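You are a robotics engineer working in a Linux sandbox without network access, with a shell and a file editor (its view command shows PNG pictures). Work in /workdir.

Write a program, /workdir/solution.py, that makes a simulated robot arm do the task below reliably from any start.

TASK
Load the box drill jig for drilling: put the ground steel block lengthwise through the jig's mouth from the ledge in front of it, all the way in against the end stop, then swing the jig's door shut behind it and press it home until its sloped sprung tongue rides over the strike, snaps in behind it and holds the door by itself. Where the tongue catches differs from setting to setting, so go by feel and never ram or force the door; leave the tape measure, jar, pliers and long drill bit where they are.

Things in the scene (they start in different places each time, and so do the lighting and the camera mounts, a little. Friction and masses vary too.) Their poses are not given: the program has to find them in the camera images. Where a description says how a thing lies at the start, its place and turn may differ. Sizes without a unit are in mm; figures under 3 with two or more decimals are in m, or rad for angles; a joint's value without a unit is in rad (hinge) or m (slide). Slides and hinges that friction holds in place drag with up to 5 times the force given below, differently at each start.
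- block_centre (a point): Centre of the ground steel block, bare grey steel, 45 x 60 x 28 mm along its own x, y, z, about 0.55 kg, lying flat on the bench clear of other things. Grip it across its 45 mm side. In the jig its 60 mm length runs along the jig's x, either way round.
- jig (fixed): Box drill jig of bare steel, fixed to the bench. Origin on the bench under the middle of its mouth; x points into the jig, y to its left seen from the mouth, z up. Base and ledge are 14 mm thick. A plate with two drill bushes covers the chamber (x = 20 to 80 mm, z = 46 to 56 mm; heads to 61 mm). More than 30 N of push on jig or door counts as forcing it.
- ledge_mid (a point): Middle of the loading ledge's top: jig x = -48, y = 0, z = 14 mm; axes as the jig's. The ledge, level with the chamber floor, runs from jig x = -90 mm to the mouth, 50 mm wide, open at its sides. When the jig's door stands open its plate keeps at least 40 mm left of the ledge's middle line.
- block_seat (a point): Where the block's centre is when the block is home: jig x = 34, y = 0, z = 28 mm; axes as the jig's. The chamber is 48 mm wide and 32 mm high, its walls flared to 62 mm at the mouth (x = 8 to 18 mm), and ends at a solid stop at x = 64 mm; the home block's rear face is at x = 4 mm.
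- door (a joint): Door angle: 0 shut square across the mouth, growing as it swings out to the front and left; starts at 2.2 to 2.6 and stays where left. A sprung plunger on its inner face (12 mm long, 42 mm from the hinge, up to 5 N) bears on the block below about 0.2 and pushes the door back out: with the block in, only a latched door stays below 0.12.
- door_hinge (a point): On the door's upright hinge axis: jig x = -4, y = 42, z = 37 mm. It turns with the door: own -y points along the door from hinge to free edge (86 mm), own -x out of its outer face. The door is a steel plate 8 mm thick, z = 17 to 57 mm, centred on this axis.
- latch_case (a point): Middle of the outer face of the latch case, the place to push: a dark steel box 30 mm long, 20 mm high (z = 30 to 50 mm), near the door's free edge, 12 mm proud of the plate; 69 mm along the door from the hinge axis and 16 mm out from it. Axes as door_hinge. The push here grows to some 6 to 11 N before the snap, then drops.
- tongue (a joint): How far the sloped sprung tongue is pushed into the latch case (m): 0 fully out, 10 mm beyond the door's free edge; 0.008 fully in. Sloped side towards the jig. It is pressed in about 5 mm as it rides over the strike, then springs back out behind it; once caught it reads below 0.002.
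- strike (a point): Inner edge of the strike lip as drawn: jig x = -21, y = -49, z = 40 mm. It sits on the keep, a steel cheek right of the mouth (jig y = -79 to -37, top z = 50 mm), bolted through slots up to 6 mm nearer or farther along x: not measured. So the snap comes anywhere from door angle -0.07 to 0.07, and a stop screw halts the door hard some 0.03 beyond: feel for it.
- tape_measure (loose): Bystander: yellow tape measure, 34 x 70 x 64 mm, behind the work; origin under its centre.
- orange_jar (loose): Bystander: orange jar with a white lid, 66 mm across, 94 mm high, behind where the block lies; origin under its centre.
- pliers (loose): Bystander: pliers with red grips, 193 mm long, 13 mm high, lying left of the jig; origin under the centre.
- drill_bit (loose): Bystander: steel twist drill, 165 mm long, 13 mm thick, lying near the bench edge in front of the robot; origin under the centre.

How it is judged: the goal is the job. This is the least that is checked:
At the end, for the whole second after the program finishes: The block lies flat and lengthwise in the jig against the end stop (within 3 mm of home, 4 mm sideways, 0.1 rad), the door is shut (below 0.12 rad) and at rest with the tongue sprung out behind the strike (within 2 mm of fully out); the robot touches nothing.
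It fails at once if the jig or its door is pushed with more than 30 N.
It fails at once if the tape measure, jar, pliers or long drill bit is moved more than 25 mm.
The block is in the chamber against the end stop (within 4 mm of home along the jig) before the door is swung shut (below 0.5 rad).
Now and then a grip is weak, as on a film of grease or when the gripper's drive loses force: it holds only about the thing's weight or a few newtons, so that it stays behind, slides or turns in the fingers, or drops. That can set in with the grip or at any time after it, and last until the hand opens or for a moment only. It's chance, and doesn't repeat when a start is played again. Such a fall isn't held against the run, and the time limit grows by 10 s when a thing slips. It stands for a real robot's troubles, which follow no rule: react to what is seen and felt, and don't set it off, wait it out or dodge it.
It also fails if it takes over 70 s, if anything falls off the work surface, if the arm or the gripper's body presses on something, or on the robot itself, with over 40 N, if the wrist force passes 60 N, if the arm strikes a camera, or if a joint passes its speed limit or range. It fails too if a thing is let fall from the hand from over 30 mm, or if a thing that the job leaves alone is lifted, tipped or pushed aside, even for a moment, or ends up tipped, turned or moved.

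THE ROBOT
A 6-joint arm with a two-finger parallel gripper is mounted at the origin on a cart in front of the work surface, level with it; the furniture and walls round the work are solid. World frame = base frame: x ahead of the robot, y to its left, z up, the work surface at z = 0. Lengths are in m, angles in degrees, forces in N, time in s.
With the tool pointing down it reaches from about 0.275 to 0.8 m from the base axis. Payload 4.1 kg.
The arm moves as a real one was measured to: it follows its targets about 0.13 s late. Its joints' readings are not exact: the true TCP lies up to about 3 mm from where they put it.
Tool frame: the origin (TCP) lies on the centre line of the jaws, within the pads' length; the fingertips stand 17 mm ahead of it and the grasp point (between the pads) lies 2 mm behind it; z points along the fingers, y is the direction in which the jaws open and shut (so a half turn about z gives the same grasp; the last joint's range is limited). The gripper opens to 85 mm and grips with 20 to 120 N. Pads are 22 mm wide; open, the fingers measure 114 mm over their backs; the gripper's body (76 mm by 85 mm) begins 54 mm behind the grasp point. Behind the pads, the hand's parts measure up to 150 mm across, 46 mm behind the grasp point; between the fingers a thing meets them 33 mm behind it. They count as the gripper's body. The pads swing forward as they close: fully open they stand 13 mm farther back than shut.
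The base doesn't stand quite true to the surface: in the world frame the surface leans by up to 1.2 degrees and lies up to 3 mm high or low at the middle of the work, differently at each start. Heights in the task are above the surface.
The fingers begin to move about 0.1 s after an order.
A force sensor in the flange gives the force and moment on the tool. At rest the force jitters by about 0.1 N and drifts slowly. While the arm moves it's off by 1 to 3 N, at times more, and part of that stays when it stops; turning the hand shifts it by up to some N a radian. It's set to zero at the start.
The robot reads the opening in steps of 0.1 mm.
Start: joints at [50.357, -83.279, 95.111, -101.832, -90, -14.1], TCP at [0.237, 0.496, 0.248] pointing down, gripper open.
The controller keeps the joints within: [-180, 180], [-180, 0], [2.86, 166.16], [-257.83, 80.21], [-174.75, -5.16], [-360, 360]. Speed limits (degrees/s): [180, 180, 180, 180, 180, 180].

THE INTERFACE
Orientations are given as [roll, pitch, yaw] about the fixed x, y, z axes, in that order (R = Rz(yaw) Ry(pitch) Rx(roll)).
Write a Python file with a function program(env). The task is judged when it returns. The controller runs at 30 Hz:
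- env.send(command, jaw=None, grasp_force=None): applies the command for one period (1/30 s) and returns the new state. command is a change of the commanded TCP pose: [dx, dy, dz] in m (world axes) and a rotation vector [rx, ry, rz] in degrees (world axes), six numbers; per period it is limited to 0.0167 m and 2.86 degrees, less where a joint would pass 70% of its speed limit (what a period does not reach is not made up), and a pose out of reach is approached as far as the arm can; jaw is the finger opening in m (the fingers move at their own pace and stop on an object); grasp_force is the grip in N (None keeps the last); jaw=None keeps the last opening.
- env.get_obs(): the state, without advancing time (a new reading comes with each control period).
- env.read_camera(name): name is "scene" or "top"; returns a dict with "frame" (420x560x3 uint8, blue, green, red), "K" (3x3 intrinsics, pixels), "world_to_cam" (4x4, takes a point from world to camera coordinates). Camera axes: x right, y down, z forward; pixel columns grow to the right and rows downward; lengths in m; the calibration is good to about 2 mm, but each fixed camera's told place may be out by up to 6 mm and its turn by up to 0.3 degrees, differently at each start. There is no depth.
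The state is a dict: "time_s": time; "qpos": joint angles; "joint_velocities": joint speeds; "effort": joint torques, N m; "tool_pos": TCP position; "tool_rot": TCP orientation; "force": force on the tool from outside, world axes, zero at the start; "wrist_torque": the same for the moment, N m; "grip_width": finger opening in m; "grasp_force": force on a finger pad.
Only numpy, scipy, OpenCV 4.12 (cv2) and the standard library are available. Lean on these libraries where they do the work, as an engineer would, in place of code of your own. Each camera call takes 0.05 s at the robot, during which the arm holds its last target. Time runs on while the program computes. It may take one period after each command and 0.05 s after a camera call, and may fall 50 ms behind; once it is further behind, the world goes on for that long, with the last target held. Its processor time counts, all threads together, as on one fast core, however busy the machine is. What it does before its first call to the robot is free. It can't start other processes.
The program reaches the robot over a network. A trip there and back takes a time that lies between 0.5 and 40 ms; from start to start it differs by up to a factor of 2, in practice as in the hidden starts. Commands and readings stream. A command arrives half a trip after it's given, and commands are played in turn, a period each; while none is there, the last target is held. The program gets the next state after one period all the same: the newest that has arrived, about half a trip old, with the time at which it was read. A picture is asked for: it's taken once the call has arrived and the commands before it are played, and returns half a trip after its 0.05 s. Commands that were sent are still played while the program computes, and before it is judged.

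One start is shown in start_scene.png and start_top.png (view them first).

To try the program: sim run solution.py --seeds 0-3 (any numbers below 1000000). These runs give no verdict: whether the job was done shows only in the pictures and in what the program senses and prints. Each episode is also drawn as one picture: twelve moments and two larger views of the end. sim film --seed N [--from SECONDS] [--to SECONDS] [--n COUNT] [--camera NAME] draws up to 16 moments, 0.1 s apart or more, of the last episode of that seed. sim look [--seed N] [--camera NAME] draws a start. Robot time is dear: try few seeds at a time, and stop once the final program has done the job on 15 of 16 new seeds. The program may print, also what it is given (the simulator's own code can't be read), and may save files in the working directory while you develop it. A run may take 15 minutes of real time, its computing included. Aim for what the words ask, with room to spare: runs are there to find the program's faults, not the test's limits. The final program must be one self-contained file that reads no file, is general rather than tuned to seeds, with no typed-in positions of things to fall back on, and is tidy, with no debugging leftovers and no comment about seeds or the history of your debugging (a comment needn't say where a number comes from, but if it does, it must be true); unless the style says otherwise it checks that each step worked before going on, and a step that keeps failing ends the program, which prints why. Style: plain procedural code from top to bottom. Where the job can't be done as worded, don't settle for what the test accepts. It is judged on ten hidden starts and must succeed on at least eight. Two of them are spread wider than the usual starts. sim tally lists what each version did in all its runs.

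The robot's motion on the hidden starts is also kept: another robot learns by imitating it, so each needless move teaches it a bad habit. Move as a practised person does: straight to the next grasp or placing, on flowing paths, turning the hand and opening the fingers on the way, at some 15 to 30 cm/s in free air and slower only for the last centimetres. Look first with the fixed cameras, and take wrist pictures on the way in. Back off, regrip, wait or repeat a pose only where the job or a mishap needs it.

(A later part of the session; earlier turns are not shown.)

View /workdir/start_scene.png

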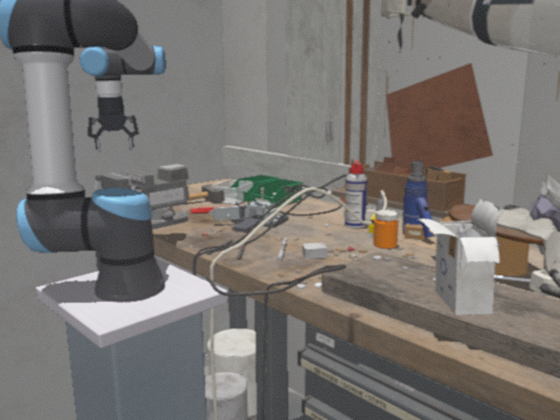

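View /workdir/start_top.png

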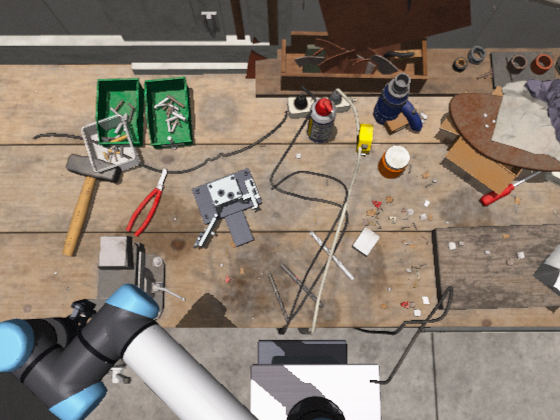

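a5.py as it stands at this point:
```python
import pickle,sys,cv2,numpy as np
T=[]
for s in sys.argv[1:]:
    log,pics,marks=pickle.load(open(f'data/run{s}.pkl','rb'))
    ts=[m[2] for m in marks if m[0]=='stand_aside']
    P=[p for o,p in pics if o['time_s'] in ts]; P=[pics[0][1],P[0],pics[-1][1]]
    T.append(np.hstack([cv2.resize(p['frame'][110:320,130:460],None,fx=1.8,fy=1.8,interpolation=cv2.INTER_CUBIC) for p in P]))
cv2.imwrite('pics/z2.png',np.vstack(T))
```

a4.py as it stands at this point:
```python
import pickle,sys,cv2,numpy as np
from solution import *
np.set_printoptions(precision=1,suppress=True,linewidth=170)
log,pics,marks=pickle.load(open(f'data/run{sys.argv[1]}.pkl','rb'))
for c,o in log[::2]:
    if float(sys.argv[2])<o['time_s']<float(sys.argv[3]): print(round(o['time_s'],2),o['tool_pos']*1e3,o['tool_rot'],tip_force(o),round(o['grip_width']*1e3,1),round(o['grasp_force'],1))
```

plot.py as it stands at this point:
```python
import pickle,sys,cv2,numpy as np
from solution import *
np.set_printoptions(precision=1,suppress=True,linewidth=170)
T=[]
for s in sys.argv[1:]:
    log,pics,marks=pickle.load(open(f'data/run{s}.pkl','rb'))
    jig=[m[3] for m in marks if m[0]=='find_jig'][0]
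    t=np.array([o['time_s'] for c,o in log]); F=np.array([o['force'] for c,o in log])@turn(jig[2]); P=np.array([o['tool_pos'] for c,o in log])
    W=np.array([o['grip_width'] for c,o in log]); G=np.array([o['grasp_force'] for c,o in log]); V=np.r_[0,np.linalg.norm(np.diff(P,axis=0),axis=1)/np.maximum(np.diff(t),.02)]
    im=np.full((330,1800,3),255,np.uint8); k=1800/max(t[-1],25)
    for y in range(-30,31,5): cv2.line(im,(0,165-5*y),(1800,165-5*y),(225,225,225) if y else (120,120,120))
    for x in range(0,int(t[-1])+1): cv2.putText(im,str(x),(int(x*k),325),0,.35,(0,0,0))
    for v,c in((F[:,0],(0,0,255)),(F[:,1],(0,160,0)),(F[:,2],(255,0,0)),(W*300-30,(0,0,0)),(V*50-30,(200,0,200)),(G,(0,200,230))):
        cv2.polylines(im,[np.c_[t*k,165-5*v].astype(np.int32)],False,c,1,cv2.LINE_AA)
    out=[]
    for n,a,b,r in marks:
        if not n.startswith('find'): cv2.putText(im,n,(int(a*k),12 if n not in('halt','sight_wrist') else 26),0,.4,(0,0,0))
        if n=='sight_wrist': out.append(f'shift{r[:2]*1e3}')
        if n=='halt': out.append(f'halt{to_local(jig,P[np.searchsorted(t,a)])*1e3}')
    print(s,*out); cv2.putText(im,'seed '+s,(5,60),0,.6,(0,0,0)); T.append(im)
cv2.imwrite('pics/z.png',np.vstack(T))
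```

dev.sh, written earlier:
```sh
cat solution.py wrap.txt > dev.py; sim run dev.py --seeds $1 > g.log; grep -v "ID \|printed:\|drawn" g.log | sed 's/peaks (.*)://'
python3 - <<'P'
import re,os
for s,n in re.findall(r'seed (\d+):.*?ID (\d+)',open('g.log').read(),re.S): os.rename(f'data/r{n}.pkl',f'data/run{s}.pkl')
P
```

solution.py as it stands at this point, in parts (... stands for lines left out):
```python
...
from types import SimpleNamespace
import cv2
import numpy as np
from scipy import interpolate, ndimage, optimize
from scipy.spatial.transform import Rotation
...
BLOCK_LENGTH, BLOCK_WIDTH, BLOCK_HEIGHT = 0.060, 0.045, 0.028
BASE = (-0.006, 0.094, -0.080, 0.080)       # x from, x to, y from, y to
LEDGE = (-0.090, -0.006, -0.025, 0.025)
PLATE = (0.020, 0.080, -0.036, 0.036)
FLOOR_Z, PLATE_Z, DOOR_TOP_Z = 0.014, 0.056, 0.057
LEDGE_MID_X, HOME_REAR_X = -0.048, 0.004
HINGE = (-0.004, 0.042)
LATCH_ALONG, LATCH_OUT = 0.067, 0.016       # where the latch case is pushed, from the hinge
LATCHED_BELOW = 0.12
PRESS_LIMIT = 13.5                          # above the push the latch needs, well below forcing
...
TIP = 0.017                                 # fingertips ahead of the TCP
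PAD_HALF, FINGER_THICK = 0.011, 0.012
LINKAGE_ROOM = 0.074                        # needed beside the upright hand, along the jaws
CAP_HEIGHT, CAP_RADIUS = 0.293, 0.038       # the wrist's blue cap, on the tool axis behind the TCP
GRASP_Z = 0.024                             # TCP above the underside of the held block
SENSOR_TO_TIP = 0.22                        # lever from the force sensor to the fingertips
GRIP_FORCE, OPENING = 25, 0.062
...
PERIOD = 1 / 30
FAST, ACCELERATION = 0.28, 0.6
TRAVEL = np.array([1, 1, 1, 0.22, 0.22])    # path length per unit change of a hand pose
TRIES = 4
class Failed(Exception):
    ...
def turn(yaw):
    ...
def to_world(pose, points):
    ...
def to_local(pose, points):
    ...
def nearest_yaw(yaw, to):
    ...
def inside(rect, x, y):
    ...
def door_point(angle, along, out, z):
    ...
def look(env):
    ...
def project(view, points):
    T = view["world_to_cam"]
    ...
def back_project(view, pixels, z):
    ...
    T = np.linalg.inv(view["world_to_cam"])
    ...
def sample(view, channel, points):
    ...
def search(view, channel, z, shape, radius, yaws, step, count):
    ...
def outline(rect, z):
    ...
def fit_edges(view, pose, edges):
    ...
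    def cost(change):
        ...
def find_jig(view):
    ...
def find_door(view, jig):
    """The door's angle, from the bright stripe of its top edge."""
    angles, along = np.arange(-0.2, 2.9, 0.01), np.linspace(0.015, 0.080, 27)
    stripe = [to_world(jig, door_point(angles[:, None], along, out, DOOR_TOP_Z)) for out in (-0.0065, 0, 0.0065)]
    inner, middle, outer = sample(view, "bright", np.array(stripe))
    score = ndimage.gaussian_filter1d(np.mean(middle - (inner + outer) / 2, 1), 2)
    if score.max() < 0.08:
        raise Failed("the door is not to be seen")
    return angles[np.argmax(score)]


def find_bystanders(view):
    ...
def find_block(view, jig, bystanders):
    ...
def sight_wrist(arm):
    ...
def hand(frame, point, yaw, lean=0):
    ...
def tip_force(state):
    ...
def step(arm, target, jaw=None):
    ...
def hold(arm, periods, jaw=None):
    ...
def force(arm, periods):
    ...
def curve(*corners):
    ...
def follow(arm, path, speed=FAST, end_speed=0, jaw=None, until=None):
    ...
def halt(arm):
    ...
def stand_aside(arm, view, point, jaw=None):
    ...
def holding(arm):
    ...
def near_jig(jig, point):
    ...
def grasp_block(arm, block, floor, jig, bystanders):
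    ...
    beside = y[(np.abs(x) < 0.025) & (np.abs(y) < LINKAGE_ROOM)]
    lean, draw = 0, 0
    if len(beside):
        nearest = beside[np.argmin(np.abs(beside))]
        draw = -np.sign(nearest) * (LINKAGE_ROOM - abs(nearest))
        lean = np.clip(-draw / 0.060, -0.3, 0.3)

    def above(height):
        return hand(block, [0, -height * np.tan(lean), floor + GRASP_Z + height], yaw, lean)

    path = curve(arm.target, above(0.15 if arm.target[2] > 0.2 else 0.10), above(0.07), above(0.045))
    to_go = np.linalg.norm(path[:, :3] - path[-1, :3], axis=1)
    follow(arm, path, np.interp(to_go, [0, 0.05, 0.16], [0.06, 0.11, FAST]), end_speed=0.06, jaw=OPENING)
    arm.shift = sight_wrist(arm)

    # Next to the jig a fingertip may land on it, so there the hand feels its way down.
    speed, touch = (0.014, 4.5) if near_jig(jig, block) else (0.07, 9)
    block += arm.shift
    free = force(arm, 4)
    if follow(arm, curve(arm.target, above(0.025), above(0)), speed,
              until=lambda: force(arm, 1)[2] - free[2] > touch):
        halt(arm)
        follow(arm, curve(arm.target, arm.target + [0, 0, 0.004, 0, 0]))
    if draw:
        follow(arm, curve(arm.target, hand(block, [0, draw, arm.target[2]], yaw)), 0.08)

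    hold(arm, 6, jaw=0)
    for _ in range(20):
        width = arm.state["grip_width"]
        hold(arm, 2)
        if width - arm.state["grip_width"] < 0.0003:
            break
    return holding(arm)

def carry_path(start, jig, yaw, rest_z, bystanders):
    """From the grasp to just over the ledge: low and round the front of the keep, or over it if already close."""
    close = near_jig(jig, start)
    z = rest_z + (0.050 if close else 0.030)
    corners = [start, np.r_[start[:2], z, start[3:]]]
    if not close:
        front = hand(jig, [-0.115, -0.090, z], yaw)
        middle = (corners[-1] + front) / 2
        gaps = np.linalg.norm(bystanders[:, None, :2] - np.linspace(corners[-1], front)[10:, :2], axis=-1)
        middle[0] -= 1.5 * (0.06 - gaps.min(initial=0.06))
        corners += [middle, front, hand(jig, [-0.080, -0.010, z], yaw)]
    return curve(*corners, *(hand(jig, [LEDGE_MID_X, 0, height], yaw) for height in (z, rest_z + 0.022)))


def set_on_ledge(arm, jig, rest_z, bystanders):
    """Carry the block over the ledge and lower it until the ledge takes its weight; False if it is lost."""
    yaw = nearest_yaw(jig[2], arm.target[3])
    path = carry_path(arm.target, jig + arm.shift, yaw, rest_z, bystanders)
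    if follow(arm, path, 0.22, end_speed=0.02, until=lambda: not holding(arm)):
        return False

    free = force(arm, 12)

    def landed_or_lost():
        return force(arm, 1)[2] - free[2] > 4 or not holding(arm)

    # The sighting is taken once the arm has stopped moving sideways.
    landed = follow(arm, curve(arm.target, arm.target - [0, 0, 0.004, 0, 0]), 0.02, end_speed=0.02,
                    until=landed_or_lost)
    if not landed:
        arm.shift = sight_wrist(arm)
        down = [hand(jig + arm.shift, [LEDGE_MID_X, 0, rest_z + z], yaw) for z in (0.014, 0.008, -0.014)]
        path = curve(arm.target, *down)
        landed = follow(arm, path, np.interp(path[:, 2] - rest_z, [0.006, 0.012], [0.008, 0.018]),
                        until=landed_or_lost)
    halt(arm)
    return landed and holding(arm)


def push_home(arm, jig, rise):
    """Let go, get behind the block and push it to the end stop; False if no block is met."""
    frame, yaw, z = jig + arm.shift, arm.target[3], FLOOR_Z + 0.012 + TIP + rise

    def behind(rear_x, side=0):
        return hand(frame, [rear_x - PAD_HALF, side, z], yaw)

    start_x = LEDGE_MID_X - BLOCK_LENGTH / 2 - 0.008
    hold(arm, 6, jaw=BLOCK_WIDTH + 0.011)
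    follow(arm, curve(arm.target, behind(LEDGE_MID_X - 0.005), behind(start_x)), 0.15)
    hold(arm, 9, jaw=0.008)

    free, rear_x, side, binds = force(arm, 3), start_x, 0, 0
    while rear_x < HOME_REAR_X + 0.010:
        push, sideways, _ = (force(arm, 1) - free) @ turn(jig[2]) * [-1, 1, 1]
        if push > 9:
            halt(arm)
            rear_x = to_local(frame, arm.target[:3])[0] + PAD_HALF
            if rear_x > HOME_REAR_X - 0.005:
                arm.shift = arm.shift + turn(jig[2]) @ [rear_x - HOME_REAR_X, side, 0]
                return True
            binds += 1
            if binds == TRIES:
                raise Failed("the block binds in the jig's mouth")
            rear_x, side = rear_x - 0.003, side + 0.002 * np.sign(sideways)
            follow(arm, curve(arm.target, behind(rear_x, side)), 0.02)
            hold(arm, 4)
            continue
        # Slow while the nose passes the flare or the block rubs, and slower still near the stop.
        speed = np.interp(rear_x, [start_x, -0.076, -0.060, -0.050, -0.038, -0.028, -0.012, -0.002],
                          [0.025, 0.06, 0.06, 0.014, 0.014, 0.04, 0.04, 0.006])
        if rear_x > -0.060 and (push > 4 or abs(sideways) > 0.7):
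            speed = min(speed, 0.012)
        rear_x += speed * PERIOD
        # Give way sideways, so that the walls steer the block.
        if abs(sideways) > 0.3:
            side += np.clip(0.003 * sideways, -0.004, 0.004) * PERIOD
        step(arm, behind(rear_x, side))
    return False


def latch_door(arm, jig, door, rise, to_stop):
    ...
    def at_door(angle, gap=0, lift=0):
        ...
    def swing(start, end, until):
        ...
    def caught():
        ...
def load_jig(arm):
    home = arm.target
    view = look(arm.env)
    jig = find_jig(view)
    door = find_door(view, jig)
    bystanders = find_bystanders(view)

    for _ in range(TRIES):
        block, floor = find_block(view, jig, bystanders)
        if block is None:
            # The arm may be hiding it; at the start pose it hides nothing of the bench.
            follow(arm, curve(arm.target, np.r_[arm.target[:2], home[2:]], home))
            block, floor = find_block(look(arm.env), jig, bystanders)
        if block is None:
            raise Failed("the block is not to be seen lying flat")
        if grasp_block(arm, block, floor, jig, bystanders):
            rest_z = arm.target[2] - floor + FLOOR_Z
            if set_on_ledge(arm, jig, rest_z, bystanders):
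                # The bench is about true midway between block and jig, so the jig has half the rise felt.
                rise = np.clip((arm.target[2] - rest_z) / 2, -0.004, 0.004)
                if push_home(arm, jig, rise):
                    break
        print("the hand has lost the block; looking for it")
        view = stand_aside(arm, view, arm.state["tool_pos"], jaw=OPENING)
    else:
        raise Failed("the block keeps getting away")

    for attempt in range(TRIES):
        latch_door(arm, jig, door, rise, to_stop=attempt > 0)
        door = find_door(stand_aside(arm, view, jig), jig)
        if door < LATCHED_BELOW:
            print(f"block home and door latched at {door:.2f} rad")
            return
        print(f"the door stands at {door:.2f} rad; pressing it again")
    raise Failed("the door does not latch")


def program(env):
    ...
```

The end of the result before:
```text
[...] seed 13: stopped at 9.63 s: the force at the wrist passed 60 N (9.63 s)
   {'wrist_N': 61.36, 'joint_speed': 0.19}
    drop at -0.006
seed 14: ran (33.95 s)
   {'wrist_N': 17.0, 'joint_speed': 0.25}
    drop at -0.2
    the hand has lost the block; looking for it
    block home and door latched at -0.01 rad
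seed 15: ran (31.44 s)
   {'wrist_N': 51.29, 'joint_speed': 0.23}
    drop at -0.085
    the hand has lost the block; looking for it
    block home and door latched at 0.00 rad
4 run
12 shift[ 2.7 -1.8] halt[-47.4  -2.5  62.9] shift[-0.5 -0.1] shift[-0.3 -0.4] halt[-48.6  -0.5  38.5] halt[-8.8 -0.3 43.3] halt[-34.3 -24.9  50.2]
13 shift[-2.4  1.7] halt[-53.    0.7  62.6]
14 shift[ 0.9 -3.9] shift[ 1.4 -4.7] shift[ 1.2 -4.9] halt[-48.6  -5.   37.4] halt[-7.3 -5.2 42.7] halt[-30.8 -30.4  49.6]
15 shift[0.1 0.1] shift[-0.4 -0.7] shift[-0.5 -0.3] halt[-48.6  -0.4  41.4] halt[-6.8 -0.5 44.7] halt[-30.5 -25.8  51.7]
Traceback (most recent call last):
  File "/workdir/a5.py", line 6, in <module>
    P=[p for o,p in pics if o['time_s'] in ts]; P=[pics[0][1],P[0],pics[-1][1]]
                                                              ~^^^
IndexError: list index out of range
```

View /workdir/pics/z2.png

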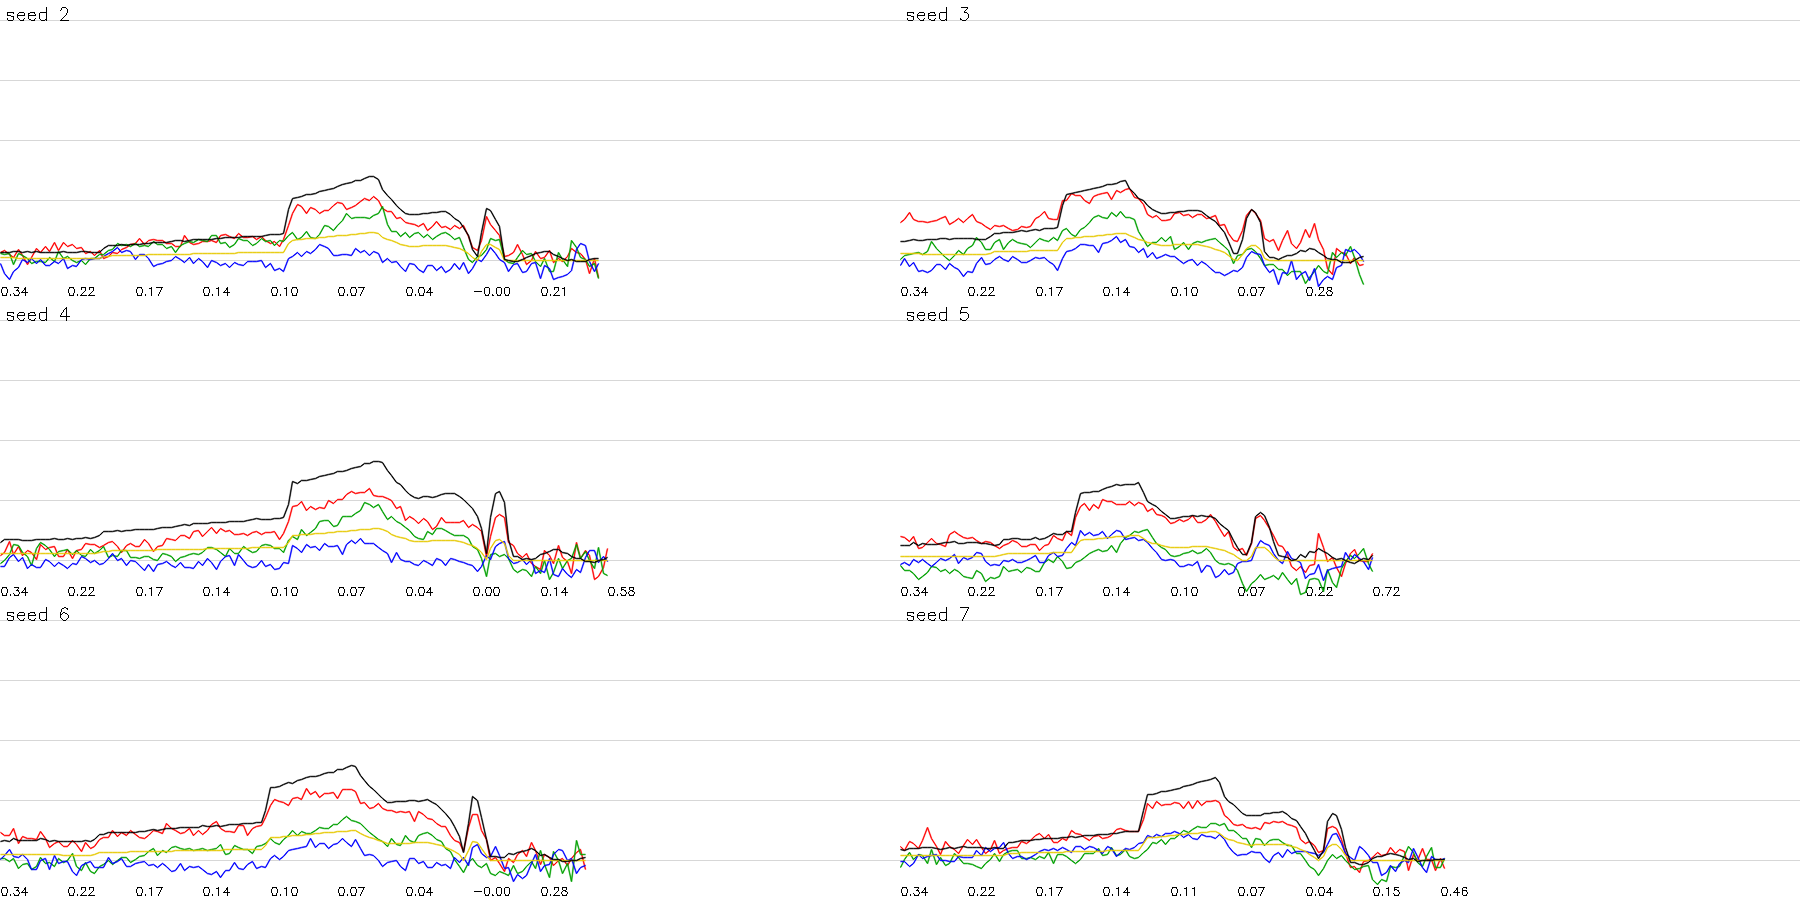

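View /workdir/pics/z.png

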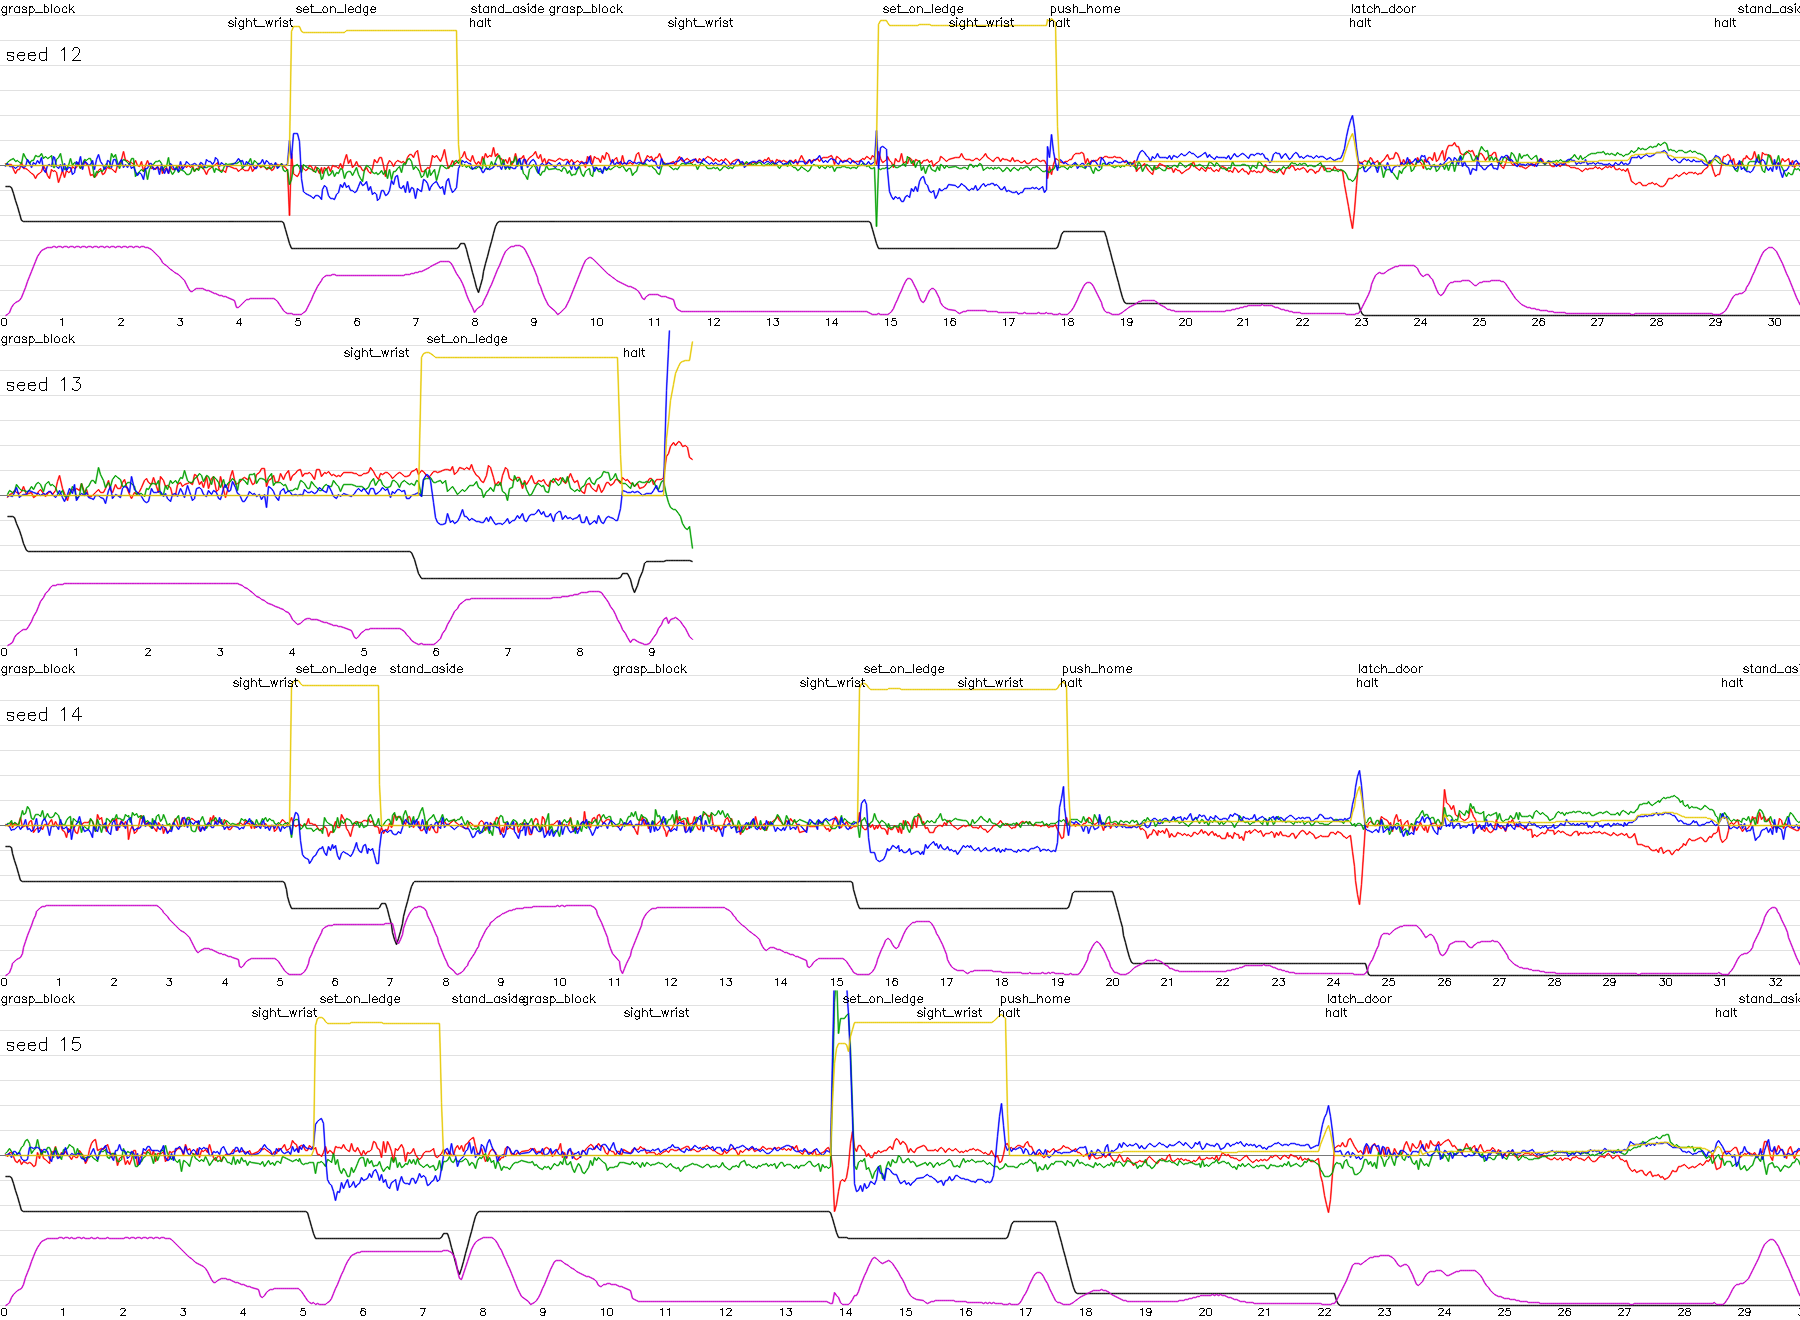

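```bash
cd /workdir; python3 a5.py 12 14 15; python3 a4.py 15 13.3 14.3; python3 - <<'E'
import pickle,numpy as np
from solution import *
for s in(12,14,15):
    log,pics,marks=pickle.load(open(f'data/run{s}.pkl','rb'))
    jig=[m[3] for m in marks if m[0]=='find_jig'][0]
    for m in marks:
        if m[0]=='find_block': print(s,None if m[3][0] is None else (to_local(jig,[*m[3][0][:2],0]).round(3),np.degrees(m[3][0][2]-jig[2]).round(),m[3][1]))
E
```

View /workdir/pics/z2.png

```text
13.33 [435.7 104.   31.3] [180.   -0.  -17.3] [0.  0.4 0.8] 62.0 0.0
13.4 [435.7 103.9  30.4] [180.   -0.  -17.3] [0.1 0.3 0.7] 62.0 0.0
13.47 [435.6 103.9  29.5] [180.   -0.  -17.3] [0.1 0.2 0.8] 62.0 0.0
13.53 [435.6 103.9  28.5] [180.    0.  -17.3] [0.1 0.2 0.4] 62.0 0.0
13.6 [435.6 103.9  27.6] [180.   -0.  -17.3] [0.2 0.3 0.9] 62.0 0.0
13.67 [435.6 103.9  26.7] [180.   -0.  -17.3] [0.2 0.3 0.8] 62.0 0.0
13.73 [435.6 103.9  25.7] [180.   -0.  -17.3] [ 0.   0.3 -0.1] 62.0 0.0
13.8 [435.6 103.9  24.8] [180.    0.  -17.3] [-0.1  0.3  1. ] 62.0 0.0
13.87 [435.6 103.9  24.3] [180.    0.  -17.3] [0.  0.3 0.5] 61.4 0.0
13.93 [436.3 105.4  24.7] [-179.7   -0.1  -17.3] [-5.6 45.7 37.7] 52.8 18.4
14.0 [437.5 107.   25.9] [-179.4   -0.2  -17.2] [-1.6 38.1 39.5] 45.0 22.3
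14.07 [437.5 106.7  26. ] [-179.5   -0.3  -17.2] [ 0.6 42.2 35.4] 44.7 22.3
14.13 [437.5 106.7  26. ] [-179.5   -0.3  -17.2] [ 1.1 42.  34.6] 44.7 22.0
14.2 [437.4 106.5  26.2] [-179.5   -0.3  -17.2] [ 7.6 30.6 18.9] 44.5 23.7
14.27 [436.4 104.9  26.9] [-179.9   -0.1  -17.3] [ 0.4 -0.3 -5.6] 44.4 26.4
12 (array([-0.141, -0.392,  0.   ]), np.float64(107.0), 0)
12 (array([-0.058,  0.012,  0.   ]), np.float64(1.0), 0.014)
14 (array([-0.159, -0.385,  0.   ]), np.float64(32.0), 0)
14 None
14 (array([-0.13 , -0.147,  0.   ]), np.float64(4.0), 0)
15 (array([ 0.008, -0.377,  0.   ]), np.float64(15.0), 0)
15 (array([-0.089, -0.053,  0.   ]), np.float64(173.0), 0)
```

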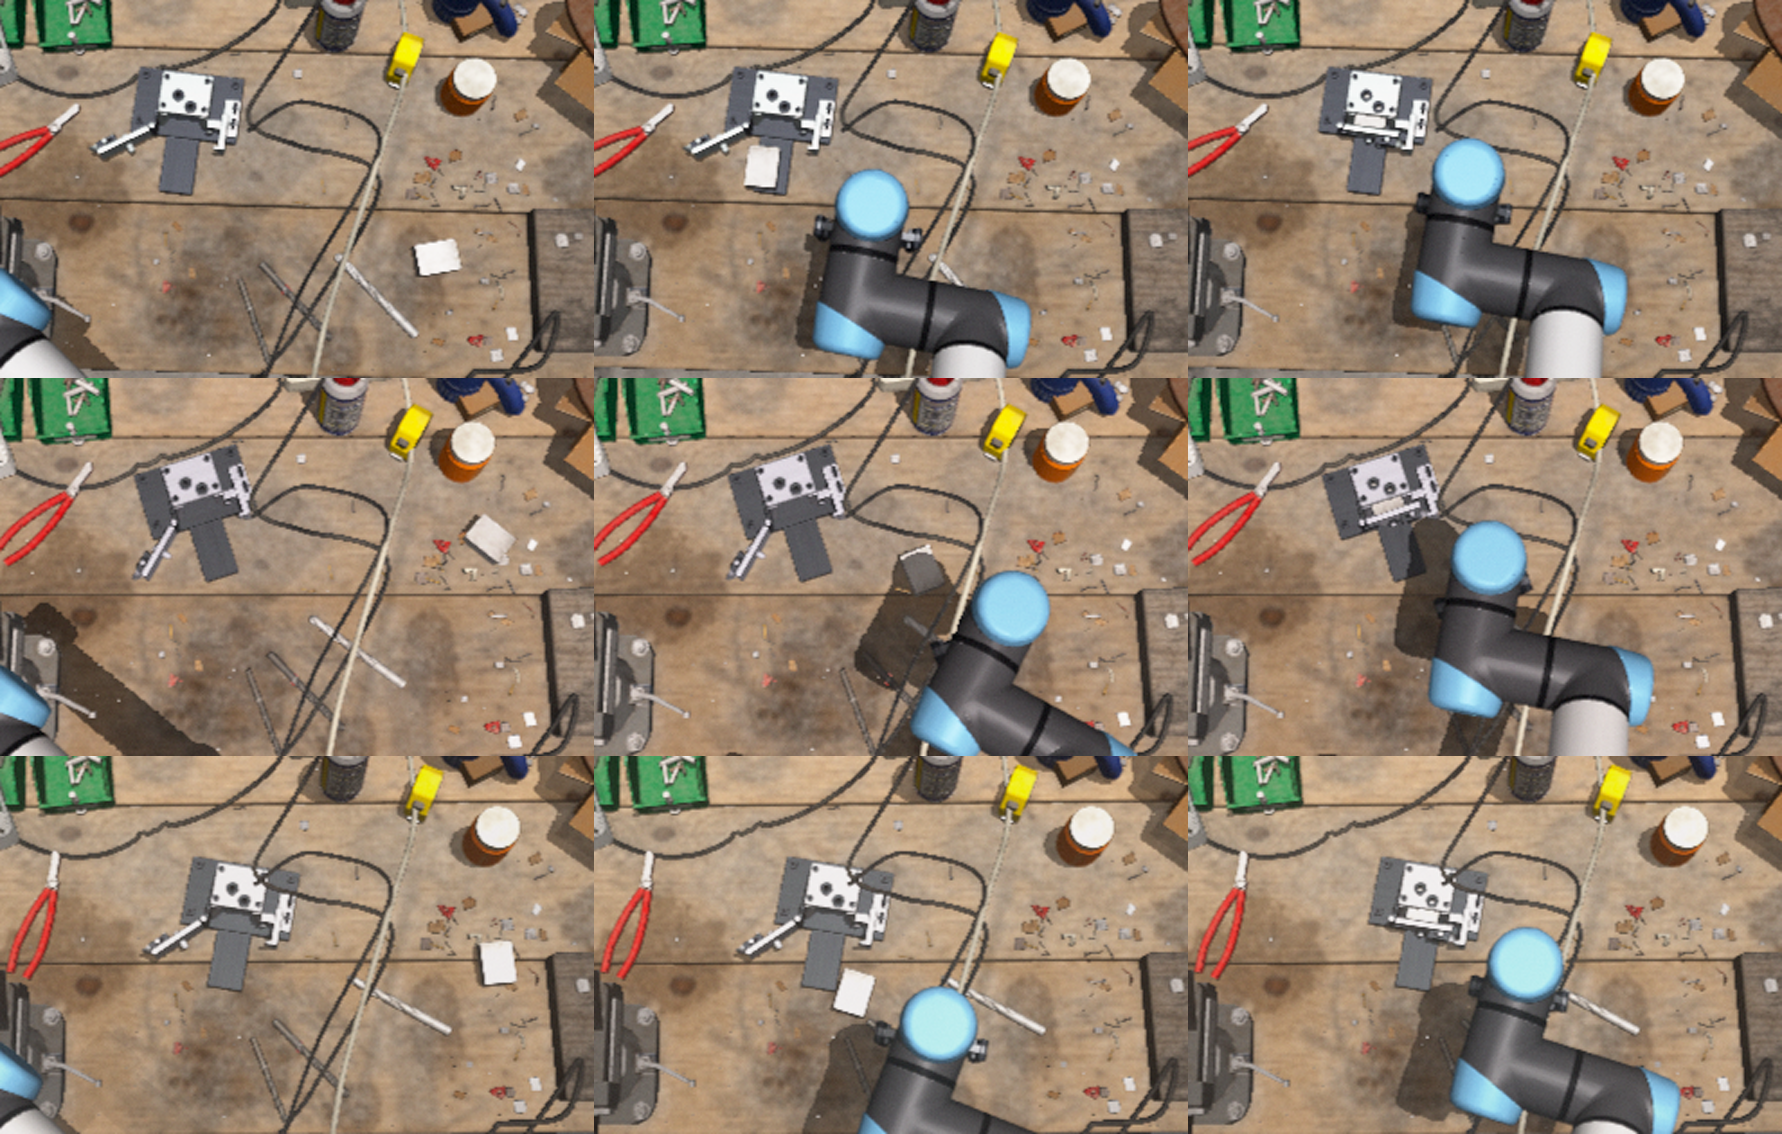

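```bash
cd /workdir; python3 - <<'E'
s=open('solution.py').read()
def rep(a,b):
    global s
    assert s.count(a)==1,a
    s=s.replace(a,b)
rep('''    def above(height):
        return hand(block, [0, -height * np.tan(lean), floor + GRASP_Z + height], yaw, lean)
''','''    # Fingers that would close over the ledge stay clear of its top.
    sweep = np.hstack(outline((-0.014, 0.014, -0.048, 0.048), 0))[1]
    x, y, _ = to_local(jig, to_world(block, sweep)).T
    grip_z = GRASP_Z + (max(floor, FLOOR_Z - 0.003) if inside(LEDGE, x, y).any() else floor)

    def above(height):
        return hand(block, [0, -height * np.tan(lean), grip_z + height], yaw, lean)
''')
rep("arm.target + [0, 0, 0.004, 0, 0]))","arm.target + [0, 0, 0.005, 0, 0]))")
rep('''    halt(arm)
    return landed and holding(arm)
''','''    halt(arm)
    hold(arm, 2)
    # A fall takes the weight off too, but it leaves the pads bare or comes too high up.
    return landed and holding(arm) and min(arm.pad_forces[-3:]) > 0.3 and arm.target[2] < rest_z + 0.014
''')
rep('''    hold(arm, 9, jaw=0.008)
''','''    hold(arm, 9, jaw=0.008)
    if arm.state["grip_width"] > BLOCK_WIDTH - 0.003:
        return False
''')
rep("push it to the end stop; False if no block is met.","push it to the end stop; False if it is not where it was put.")
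rep('''    z = rest_z + (0.050 if close else 0.030)
''','''    on_ledge = inside(LEDGE, *to_local(jig, start[:3])[:2])
    z = rest_z + (0.050 if close and not on_ledge else 0.030)
''')
rep("# The arm may be hiding it; at the start pose it hides nothing of the bench.","# The arm may be hiding or shading it; the start pose is well clear of the work.")
rep("np.mean(middle - (inner + outer) / 2, 1), 2)\n    if score.max() < 0.08:","np.mean((middle - (inner + outer) / 2) / (middle + 0.3), 1), 2)\n    if score.max() < 0.1:")
open('solution.py','w').write(s)
E
cat > t5.py <<'E'
import pickle,glob,numpy as np
import solution as S
from solution import *
class E:
    def __init__(s,f): s.f=f
    def read_camera(s,n): return s.f
import sys
for s in sys.argv[1:]:
    log,pics,marks=pickle.load(open(f'data/run{s}.pkl','rb')); jig=[m[3] for m in marks if m[0]=='find_jig'][0]; out=[]
    for p in (pics[0][1],pics[-1][1]):
        view=look(E(p))
        angles, along = np.arange(-0.2, 2.9, 0.01), np.linspace(0.015, 0.080, 27)
        inner, middle, outer = sample(view, "bright", np.array([to_world(jig, door_point(angles[:, None], along, o, DOOR_TOP_Z)) for o in (-0.0065, 0, 0.0065)]))
        sc=ndimage.gaussian_filter1d(np.mean((middle - (inner + outer) / 2) / (middle + 0.3), 1), 2); a=angles[sc.argmax()]
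        out.append('%.2f (%.2f vs %.2f)'%(a,sc.max(),sc[abs(angles-a)>.2].max()))
    print(s,*out)
E
python3 t5.py 0 1 2 3 4 5 6 7 8 9 10 11 12 14 15
bash dev.sh 13 inj2.txt;  bash dev.sh 15 inj2.txt; sed -i 's/,-.12)/,[-.065,-.05,-.04,-.001][int(jig[0]*1e5)%4])/' inj2.txt; bash dev.sh 16-19 inj2.txt; python3 plot.py 13 15 16 17 18 19;  python3 a5.py 13 16 17 18 19
```

View /workdir/pics/z2.png

```text
0 2.41 (0.38 vs 0.03) -0.03 (0.24 vs 0.03)
1 2.41 (0.36 vs 0.07) 0.03 (0.34 vs 0.05)
2 2.30 (0.40 vs 0.05) 0.00 (0.31 vs 0.03)
3 2.48 (0.41 vs 0.04) 0.07 (0.36 vs 0.04)
4 2.55 (0.44 vs 0.05) -0.01 (0.23 vs 0.04)
5 2.20 (0.42 vs 0.06) 0.07 (0.42 vs 0.05)
6 2.34 (0.41 vs 0.06) 0.00 (0.31 vs 0.05)
7 2.50 (0.45 vs 0.06) 0.04 (0.41 vs 0.03)
8 2.24 (0.45 vs 0.06) -0.04 (0.35 vs 0.03)
9 2.22 (0.43 vs 0.08) -0.04 (0.21 vs 0.05)
10 2.36 (0.33 vs 0.04) 0.01 (0.31 vs 0.02)
11 2.57 (0.42 vs 0.03) 0.05 (0.43 vs 0.05)
12 2.55 (0.43 vs 0.06) 0.04 (0.37 vs 0.04)
14 2.38 (0.37 vs 0.04) -0.01 (0.30 vs 0.04)
15 2.36 (0.39 vs 0.05) 0.00 (0.31 vs 0.03)
seed 13: ran (32.04 s, 0.05 s of it while the program computed)
   {'wrist_N': 12.99, 'joint_speed': 0.19}
    drop at -0.006
    the hand has lost the block; looking for it
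    block home and door latched at 0.06 rad
1 run
seed 15: ran (31.84 s)
   {'wrist_N': 13.62, 'joint_speed': 0.23}
    drop at -0.085
    the hand has lost the block; looking for it
    block home and door latched at 0.00 rad
1 run
seed 16: ran (30.65 s, 0.05 s of it while the program computed)
   {'wrist_N': 15.02, 'joint_speed': 0.31}
    drop at -0.065
    the hand has lost the block; looking for it
    block home and door latched at -0.01 rad
seed 17: ran (38.28 s, 0.06 s of it while the program computed)
   {'wrist_N': 12.9, 'joint_speed': 0.34}
    drop at -0.04
    the hand has lost the block; looking for it
    the hand has lost the block; looking for it
    block home and door latched at 0.05 rad
seed 18: ran (33.64 s, 0.05 s of it while the program computed)
   {'wrist_N': 14.39, 'joint_speed': 0.32}
    drop at -0.065
    the hand has lost the block; looking for it
    block home and door latched at -0.05 rad
seed 19: ran (32.12 s)
   {'wrist_N': 13.31, 'joint_speed': 0.19}
    drop at -0.05
    the hand has lost the block; looking for it
    block home and door latched at 0.04 rad
4 run
13 shift[-2.5  1.7] halt[-53.    0.7  62.6] shift[-3.9  0.6] shift[-3.8  0.4] halt[-52.1   0.2  38.3] halt[-12.2   0.1  42.9] halt[-40.2 -23.6  50.1]
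15 shift[0.1 0.1] shift[-0.4 -0.8] shift[-0.5 -0.4] halt[-48.7  -0.5  50.2] halt[-6.8 -0.5 43.6] halt[-30.4 -25.8  50.5]
16 shift[3.7 5.1] shift[3.7 5. ] shift[3.  5.1] halt[-45.2   5.1  37.6] halt[-4.9  5.2 42.7] halt[-28.3 -20.2  49.7]
17 shift[ 6.2 -1.4] shift[ 4.8 -0.5] shift[ 4.8 -0.4] shift[ 5.  -0.4] halt[-43.3  -0.5  38.5] halt[-2.3 -0.6 43.3] halt[-29.  -24.6  50.2]
18 shift[-0.  -4.1] shift[-1.5 -2. ] shift[-1.  -1.3] halt[-49.1  -1.5  39.6] halt[-9.  -1.9 43.8] halt[-29.8 -28.6  50.7]
19 shift[-2.3 -5.2] shift[-3.7 -4.2] shift[-3.2 -3.9] halt[-50.9  -4.5  38.9] halt[-10.6  -5.4  43.5] halt[-36.6 -30.   50.4]
```

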